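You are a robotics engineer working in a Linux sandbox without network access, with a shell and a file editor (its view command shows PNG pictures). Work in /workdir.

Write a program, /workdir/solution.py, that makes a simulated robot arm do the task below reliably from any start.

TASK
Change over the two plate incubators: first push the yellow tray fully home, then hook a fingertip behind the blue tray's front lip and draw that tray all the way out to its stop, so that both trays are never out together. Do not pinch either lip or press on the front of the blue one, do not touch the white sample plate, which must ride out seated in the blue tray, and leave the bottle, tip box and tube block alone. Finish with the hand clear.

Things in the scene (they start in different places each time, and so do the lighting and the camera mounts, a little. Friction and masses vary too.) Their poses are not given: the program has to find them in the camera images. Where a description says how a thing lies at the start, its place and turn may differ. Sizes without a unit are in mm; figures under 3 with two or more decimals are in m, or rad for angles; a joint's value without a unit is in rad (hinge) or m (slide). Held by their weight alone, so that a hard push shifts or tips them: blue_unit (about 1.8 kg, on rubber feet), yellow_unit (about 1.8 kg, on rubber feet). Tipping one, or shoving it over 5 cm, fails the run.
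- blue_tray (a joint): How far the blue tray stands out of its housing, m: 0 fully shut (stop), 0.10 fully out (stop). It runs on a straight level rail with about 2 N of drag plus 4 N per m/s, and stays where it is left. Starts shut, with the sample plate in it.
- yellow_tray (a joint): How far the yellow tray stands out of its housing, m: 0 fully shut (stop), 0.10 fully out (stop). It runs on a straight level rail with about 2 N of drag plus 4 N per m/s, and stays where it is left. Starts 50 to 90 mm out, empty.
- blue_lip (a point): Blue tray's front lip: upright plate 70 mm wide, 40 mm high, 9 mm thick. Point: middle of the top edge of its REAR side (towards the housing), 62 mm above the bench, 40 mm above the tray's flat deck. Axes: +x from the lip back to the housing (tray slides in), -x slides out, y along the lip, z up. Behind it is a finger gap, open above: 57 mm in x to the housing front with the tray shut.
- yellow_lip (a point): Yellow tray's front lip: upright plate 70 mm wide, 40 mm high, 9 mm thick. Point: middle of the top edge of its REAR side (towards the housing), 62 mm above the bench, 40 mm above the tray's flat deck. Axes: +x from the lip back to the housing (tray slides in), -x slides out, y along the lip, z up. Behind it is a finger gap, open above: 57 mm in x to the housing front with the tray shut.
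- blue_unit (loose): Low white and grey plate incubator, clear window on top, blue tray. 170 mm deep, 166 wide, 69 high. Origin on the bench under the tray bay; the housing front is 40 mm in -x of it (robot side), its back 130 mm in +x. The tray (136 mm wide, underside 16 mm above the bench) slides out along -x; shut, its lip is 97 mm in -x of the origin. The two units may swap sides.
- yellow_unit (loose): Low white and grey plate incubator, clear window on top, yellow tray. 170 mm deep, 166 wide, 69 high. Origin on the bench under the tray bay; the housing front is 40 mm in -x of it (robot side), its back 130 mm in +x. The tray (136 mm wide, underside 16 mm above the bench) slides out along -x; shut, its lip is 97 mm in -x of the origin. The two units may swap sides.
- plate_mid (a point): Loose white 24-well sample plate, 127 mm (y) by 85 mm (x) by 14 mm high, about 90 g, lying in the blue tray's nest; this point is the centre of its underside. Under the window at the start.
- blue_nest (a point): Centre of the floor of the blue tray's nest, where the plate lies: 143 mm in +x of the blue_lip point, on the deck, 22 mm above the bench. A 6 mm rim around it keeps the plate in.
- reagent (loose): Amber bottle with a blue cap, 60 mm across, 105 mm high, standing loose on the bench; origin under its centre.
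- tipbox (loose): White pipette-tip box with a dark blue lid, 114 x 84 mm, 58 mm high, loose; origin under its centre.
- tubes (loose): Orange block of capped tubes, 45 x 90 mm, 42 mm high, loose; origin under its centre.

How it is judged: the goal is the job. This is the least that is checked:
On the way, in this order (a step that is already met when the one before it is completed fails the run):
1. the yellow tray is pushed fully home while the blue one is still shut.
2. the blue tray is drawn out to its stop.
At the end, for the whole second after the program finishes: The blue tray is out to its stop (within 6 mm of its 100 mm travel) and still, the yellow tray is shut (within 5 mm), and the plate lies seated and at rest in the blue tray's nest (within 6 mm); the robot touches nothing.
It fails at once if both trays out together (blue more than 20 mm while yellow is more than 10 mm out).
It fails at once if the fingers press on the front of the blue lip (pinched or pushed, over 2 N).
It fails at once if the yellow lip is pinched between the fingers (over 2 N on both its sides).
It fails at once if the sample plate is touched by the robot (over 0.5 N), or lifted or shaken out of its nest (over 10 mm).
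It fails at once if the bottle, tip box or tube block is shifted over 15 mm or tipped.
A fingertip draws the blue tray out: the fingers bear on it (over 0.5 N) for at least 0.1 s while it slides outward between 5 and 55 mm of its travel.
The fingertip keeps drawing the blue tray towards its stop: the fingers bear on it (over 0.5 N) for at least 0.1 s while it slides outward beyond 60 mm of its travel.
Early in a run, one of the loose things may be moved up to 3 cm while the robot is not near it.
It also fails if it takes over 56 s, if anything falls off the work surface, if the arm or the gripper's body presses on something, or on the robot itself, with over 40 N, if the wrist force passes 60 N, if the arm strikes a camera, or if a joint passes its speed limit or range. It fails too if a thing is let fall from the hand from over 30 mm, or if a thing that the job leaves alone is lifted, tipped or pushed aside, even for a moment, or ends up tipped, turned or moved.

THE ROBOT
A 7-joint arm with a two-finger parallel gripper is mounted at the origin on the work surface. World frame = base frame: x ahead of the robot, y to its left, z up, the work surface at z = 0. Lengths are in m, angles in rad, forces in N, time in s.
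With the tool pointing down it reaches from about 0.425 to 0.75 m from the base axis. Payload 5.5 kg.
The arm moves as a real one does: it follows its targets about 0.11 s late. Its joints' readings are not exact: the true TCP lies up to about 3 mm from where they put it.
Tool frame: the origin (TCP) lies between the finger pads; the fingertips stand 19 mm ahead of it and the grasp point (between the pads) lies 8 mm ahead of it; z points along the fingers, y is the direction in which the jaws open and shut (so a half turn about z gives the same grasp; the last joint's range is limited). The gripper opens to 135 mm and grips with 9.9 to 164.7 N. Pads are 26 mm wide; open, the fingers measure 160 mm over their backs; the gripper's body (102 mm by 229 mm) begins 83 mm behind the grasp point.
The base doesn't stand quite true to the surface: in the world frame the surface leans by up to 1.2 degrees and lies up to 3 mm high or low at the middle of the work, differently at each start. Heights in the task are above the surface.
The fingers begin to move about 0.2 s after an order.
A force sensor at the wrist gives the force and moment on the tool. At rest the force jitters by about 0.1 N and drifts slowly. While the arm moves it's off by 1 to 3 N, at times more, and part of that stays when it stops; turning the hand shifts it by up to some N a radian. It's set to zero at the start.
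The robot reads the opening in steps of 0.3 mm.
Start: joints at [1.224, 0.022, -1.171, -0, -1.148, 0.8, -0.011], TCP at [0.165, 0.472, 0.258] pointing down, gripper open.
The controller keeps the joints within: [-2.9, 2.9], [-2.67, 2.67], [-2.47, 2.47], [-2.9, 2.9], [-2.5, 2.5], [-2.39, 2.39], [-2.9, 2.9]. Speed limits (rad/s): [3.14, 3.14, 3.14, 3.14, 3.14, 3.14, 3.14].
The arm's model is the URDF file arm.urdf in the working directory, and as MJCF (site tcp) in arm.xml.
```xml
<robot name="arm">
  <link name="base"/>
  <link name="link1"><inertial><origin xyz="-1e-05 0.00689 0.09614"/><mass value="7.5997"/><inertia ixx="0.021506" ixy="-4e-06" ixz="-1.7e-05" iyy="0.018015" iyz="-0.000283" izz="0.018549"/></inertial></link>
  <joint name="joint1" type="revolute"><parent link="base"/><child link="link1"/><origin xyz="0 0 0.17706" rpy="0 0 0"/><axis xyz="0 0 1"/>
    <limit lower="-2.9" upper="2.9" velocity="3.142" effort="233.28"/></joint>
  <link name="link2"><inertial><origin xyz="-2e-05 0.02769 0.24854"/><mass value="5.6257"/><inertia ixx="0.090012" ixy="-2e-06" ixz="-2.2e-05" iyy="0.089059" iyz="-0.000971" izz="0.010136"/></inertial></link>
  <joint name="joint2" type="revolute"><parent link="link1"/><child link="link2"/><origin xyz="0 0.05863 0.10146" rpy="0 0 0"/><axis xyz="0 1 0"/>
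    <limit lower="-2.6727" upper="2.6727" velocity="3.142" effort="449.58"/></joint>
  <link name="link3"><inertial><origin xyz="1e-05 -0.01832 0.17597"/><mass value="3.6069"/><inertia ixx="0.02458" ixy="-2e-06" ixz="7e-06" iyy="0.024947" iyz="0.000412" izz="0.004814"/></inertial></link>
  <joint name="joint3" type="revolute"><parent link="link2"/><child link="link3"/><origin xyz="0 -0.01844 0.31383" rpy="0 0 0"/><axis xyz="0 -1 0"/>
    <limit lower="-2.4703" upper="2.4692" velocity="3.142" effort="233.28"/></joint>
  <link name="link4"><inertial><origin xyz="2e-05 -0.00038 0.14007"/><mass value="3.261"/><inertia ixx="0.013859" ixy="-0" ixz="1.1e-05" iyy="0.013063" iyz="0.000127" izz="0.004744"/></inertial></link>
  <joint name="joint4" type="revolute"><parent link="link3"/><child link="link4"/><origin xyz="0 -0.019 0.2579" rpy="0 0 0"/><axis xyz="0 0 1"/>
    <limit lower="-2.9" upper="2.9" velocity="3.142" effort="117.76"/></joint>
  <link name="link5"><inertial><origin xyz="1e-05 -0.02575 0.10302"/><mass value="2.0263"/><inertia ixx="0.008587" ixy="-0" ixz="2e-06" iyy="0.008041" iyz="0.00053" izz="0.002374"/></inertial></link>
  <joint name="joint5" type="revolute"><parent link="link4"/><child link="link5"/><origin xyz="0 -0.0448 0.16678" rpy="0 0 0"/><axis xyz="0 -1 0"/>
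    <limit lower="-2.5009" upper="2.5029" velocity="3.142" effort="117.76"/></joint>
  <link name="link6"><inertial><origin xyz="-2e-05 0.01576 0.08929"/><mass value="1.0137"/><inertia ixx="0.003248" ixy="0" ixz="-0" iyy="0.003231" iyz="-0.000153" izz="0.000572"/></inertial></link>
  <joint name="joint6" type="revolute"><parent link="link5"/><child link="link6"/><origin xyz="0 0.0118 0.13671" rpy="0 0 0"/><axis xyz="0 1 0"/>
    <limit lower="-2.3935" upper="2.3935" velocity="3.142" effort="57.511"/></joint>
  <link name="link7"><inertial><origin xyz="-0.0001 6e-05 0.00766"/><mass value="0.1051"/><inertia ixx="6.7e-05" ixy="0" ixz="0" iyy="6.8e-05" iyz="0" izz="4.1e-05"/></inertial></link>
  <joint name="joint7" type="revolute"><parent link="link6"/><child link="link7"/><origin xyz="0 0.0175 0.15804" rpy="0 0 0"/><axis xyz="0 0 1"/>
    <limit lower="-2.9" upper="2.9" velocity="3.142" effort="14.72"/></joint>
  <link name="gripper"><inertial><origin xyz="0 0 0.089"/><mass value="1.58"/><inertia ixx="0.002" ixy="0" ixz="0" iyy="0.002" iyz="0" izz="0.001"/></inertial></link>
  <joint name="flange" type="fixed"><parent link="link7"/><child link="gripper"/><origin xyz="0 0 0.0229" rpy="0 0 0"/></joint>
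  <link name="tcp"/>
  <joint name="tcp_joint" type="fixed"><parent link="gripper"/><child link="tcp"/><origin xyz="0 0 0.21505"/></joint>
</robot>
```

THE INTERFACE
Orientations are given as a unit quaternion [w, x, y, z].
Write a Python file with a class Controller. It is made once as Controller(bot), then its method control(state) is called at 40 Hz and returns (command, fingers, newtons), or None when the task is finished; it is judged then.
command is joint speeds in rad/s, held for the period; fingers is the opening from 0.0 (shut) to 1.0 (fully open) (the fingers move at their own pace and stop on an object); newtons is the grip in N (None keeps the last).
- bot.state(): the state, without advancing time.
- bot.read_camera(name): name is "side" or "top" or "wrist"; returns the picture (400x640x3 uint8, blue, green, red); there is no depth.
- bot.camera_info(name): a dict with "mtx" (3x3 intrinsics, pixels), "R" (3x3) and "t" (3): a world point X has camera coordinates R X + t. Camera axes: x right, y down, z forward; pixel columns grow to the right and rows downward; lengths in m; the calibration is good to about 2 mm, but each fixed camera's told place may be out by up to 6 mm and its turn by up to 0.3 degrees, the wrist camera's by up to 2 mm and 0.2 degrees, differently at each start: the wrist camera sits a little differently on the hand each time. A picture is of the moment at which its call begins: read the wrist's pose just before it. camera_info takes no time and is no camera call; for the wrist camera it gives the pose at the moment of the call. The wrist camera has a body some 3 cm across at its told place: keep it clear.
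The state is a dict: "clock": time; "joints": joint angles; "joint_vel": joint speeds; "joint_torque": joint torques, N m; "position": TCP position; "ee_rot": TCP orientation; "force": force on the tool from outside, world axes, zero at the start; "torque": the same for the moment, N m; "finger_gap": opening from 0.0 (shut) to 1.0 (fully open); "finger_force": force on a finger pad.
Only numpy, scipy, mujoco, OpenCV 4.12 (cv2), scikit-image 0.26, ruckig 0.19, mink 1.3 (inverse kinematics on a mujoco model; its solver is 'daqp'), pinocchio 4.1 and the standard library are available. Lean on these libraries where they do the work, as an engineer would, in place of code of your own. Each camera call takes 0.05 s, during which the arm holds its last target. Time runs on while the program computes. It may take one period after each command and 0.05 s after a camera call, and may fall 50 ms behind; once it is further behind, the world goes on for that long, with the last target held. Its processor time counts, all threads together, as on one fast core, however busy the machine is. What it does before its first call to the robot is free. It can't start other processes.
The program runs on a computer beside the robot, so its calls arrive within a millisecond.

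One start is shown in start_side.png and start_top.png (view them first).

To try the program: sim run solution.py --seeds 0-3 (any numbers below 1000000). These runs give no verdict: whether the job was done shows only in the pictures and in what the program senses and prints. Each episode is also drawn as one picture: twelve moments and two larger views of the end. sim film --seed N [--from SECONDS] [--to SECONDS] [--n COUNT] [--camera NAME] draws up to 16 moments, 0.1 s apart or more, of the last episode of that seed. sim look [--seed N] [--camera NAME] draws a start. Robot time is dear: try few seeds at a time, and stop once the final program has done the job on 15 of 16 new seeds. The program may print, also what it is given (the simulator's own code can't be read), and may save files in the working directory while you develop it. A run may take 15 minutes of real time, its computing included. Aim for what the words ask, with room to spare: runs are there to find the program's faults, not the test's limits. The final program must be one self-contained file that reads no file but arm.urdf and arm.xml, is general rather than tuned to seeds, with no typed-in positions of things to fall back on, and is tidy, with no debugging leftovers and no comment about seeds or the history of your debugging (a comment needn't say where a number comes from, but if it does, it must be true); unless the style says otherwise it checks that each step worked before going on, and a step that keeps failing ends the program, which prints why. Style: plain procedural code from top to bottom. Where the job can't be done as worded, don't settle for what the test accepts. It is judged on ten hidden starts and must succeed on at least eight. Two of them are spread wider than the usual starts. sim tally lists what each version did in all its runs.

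```bash
cd /workdir; ls -la; cat arm.xml; sim --help
```

View /workdir/start_side.png

View /workdir/start_top.png

```text
total 720
drwxr-xr-x  3 agent agent   4096 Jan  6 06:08 .
drwxr-xr-x 23 root  root    4096 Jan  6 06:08 ..
-rw-r--r--  1 agent agent   3487 Jan  1  1970 arm.urdf
-rw-r--r--  1 agent agent   2418 Jan  1  1970 arm.xml
drwxr-xr-x  2 agent agent   4096 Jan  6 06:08 pics
-rw-r--r--  1 agent agent 352187 Jan  1  1970 start_side.png
-rw-r--r--  1 agent agent 363808 Jan  1  1970 start_top.png
<mujoco model="arm">
  <compiler angle="radian" eulerseq="XYZ"/>
  <worldbody>
    <body name="link1" pos="0 0 0.17706" euler="0 0 0">
      <joint name="joint1" axis="0 0 1" range="-2.9 2.9" armature="1.71"/>
      <inertial pos="-1e-05 0.00689 0.09614" mass="7.5997" fullinertia="0.021506 0.018015 0.018549 -4e-06 -1.7e-05 -0.000283"/>
      <body name="link2" pos="0 0.05863 0.10146" euler="0 0 0">
        <joint name="joint2" axis="0 1 0" range="-2.6727 2.6727" armature="3.37"/>
        <inertial pos="-2e-05 0.02769 0.24854" mass="5.6257" fullinertia="0.090012 0.089059 0.010136 -2e-06 -2.2e-05 -0.000971"/>
        <body name="link3" pos="0 -0.01844 0.31383" euler="0 0 0">
          <joint name="joint3" axis="0 -1 0" range="-2.4703 2.4692" armature="1.45"/>
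          <inertial pos="1e-05 -0.01832 0.17597" mass="3.6069" fullinertia="0.02458 0.024947 0.004814 -2e-06 7e-06 0.000412"/>
          <body name="link4" pos="0 -0.019 0.2579" euler="0 0 0">
            <joint name="joint4" axis="0 0 1" range="-2.9 2.9" armature="2.5"/>
            <inertial pos="2e-05 -0.00038 0.14007" mass="3.261" fullinertia="0.013859 0.013063 0.004744 -0 1.1e-05 0.000127"/>
            <body name="link5" pos="0 -0.0448 0.16678" euler="0 0 0">
              <joint name="joint5" axis="0 -1 0" range="-2.5009 2.5029" armature="1.46"/>
              <inertial pos="1e-05 -0.02575 0.10302" mass="2.0263" fullinertia="0.008587 0.008041 0.002374 -0 2e-06 0.00053"/>
              <body name="link6" pos="0 0.0118 0.13671" euler="0 0 0">
                <joint name="joint6" axis="0 1 0" range="-2.3935 2.3935" armature="0.541"/>
                <inertial pos="-2e-05 0.01576 0.08929" mass="1.0137" fullinertia="0.003248 0.003231 0.000572 0 -0 -0.000153"/>
                <body name="link7" pos="0 0.0175 0.15804" euler="0 0 0">
                  <joint name="joint7" axis="0 0 1" range="-2.9 2.9" armature="0.133"/>
                  <inertial pos="-0.0001 6e-05 0.00766" mass="0.1051" fullinertia="6.7e-05 6.8e-05 4.1e-05 0 0 0"/>
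                  <body name="gripper" pos="0 0 0.0229" euler="0 0 0">
                    <inertial pos="0 0 0.089" mass="1.58" diaginertia="0.002 0.002 0.001"/>
                    <site name="tcp" pos="0 0 0.21505"/>
                  </body>
                </body>
              </body>
            </body>
          </body>
        </body>
      </body>
    </body>
  </worldbody>
</mujoco>usage: sim [-h] {run,look,film,tally} ...

positional arguments:
  {run,look,film,tally}

options:
  -h, --help            show this help message and exit
```

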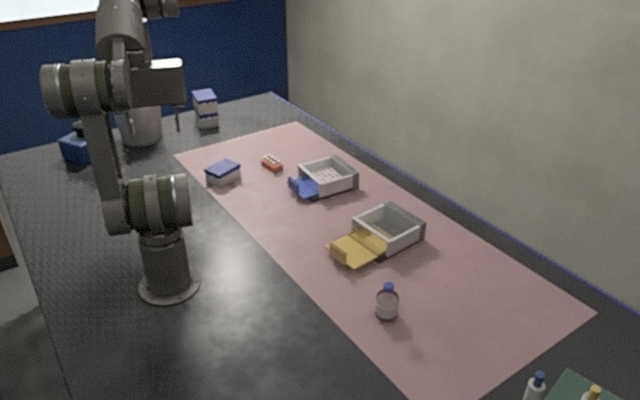

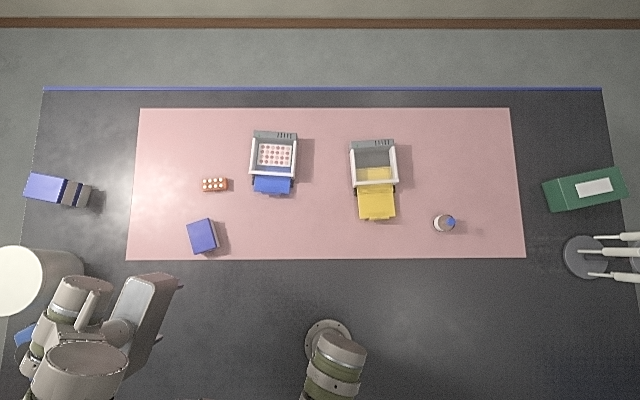

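```bash
cd /workdir; for c in run look film tally; do sim $c -h; done; for s in 1 2 3 4 5 6 7 8; do sim look --seed $s --camera top; done; sim look --seed 1 --camera wrist; ls pics; nproc
```

```text
usage: sim run [-h] [--seeds SEEDS] [--film] program

positional arguments:
  program

options:
  -h, --help     show this help message and exit
  --seeds SEEDS
  --film
usage: sim look [-h] [--seed SEED] [--camera CAMERA]

options:
  -h, --help       show this help message and exit
  --seed SEED
  --camera CAMERA
usage: sim film [-h] [--seed SEED] [--from START] [--to STOP] [--n N]
                [--camera CAMERA]

options:
  -h, --help       show this help message and exit
  --seed SEED
  --from START
  --to STOP
  --n N
  --camera CAMERA
usage: sim tally [-h] [program]

positional arguments:
  program

options:
  -h, --help  show this help message and exit
picture: /workdir/pics/look_1.png
picture: /workdir/pics/look_2.png
picture: /workdir/pics/look_3.png
picture: /workdir/pics/look_4.png
picture: /workdir/pics/look_5.png
picture: /workdir/pics/look_6.png
picture: /workdir/pics/look_7.png
picture: /workdir/pics/look_8.png
picture: /workdir/pics/look_9.png
look_1.png
look_2.png
look_3.png
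look_4.png
look_5.png
look_6.png
look_7.png
look_8.png
look_9.png
4
```

```bash
cd /workdir; python3 -c "
import cv2,numpy as np
I=[cv2.imread(f'pics/look_{i}.png') for i in range(1,10)]
print([i.shape for i in I])
cv2.imwrite('m.png',np.vstack([np.hstack(I[3*k:3*k+3]) for k in range(3)]))"
```

View /workdir/m.png

```text
[(400, 640, 3), (400, 640, 3), (400, 640, 3), (400, 640, 3), (400, 640, 3), (400, 640, 3), (400, 640, 3), (400, 640, 3), (400, 640, 3)]
```

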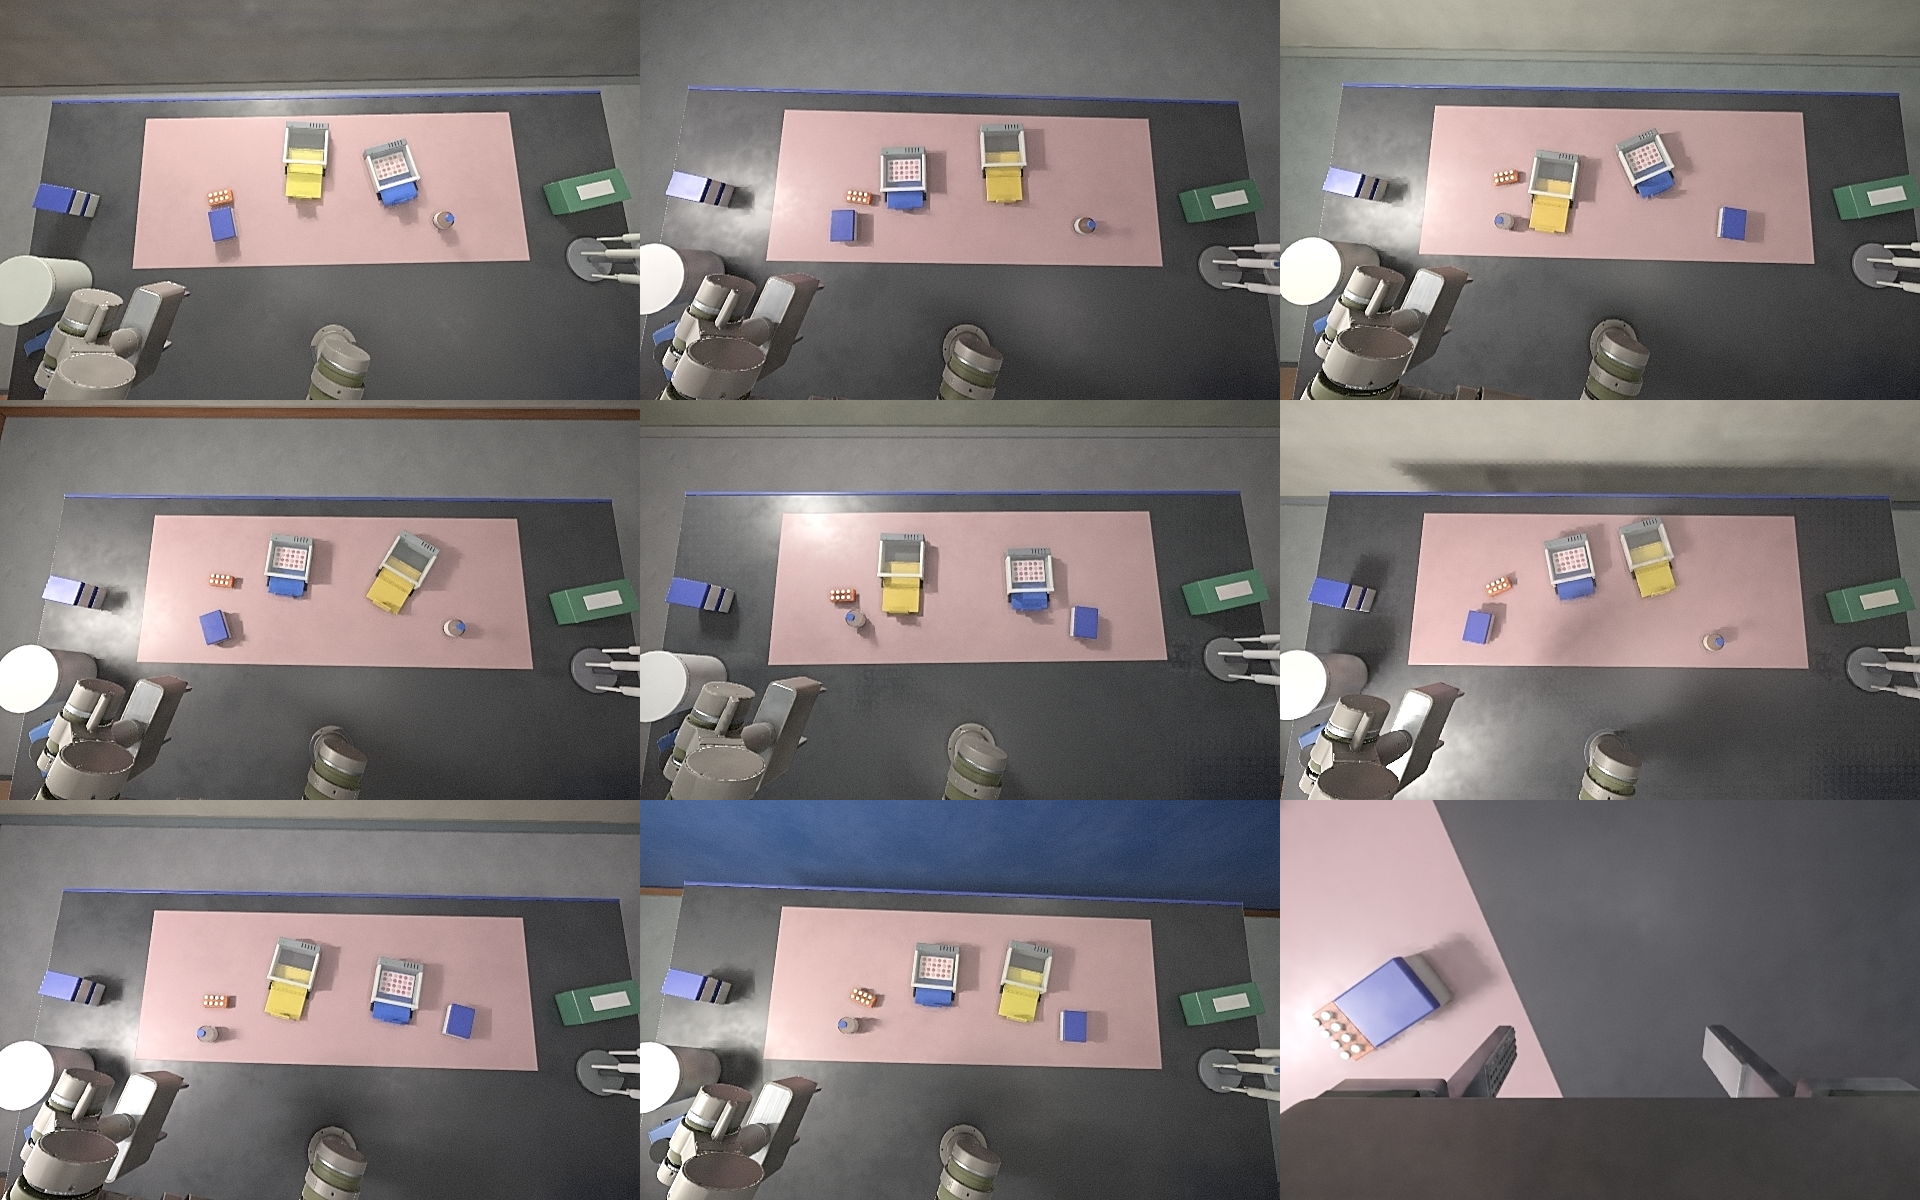

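```bash
cd /workdir; mkdir -p d; cat > probe0.py <<'E'
import numpy as np, cv2, pickle
np.set_printoptions(precision=4,suppress=True)
class Controller:
    def __init__(s,bot):
        print(bot.state())
        for n in ('top','side','wrist'): print(n,bot.camera_info(n))
    def control(s,st): return None
E
sim run probe0.py --seeds 1
python3 -c "
import mujoco,numpy as np
m=mujoco.MjModel.from_xml_path('arm.xml');d=mujoco.MjData(m);d.qpos[:]=[1.224, 0.022, -1.171, -0, -1.148, 0.8, -0.011];mujoco.mj_forward(m,d);print(d.site_xpos,d.site_xmat.reshape(3,3),d.xpos)"
```

```text
seed 1: ran (1.3 s)
  peaks (forces smoothed over 0.04 s; joint_speed as a share of its limit): {'wrist_N': 0.07, 'joint_speed': 0.0}
  printed:
    {'clock': 0.0, 'joints': array([ 1.2236,  0.023 , -1.1716,  0.0001, -1.1481,  0.8002, -0.0114]), 'joint_vel': array([-0.0019, -0.    ,  0.0027,  0.0016,  0.0018,  0.0025,  0.0009]), 'joint_torque': array([ -0.6873, -52.3729,  39.6173,  -2.4442,   5.8256,  -0.0392,
             0.006 ]), 'position': array([0.1646, 0.4718, 0.257 ]), 'ee_rot': array([-0.0006, -0.579 ,  0.8153, -0.0003]), 'force': array([0., 0., 0.]), 'torque': array([ 0.005 , -0.0115,  0.0034]), 'finger_force': 0.0, 'finger_gap': 1.0010062148564665}
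    top {'mtx': array([[318.5331,   0.    , 321.6119],
           [  0.    , 318.5331, 191.1962],
           [  0.    ,   0.    ,   1.    ]]), 'R': array([[-0.0199, -0.9998, -0.0032],
           [-0.9848,  0.0201, -0.1725],
           [ 0.1726, -0.0003, -0.985 ]]), 't': array([0.0518, 0.5667, 1.1532])}
    side {'mtx': array([[521.4372,   0.    , 321.938 ],
           [  0.    , 521.4372, 197.3406],
           [  0.    ,   0.    ,   1.    ]]), 'R': array([[ 0.8072, -0.5892, -0.0359],
           [-0.3467, -0.424 , -0.8367],
           [ 0.4778,  0.6878, -0.5465]]), 't': array([-0.4339,  0.2647,  1.4831])}
    wrist {'mtx': array([[293.4216,   0.    , 315.6734],
           [  0.    , 293.4216, 196.0312],
           [  0.    ,   0.    ,   1.    ]]), 'R': array([[-0.9443,  0.329 ,  0.001 ],
           [ 0.3152,  0.9037,  0.2899],
           [ 0.0945,  0.2741, -0.957 ]]), 't': array([ 0.0117, -0.515 ,  0.2959])}
1 run
[[0.1645907  0.47216344 0.25774852]] [[-3.29521065e-01 -9.44148202e-01  2.01435008e-04]
 [-9.44148037e-01  3.29521127e-01  5.57370769e-04]
 [-5.92617700e-04 -6.51905764e-06 -9.99999824e-01]] [[ 0.          0.          0.        ]
 [ 0.          0.          0.17706   ]
 [-0.05513955  0.01992755  0.27852   ]
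 [-0.03545087  0.02015274  0.59227406]
 [ 0.06389317  0.23913677  0.68740643]
 [ 0.15871483  0.36969967  0.74892708]
 [ 0.1809691   0.46599471  0.65373845]
 [ 0.16454277  0.47203081  0.49569847]
 [ 0.16454739  0.47204358  0.47279848]]
```

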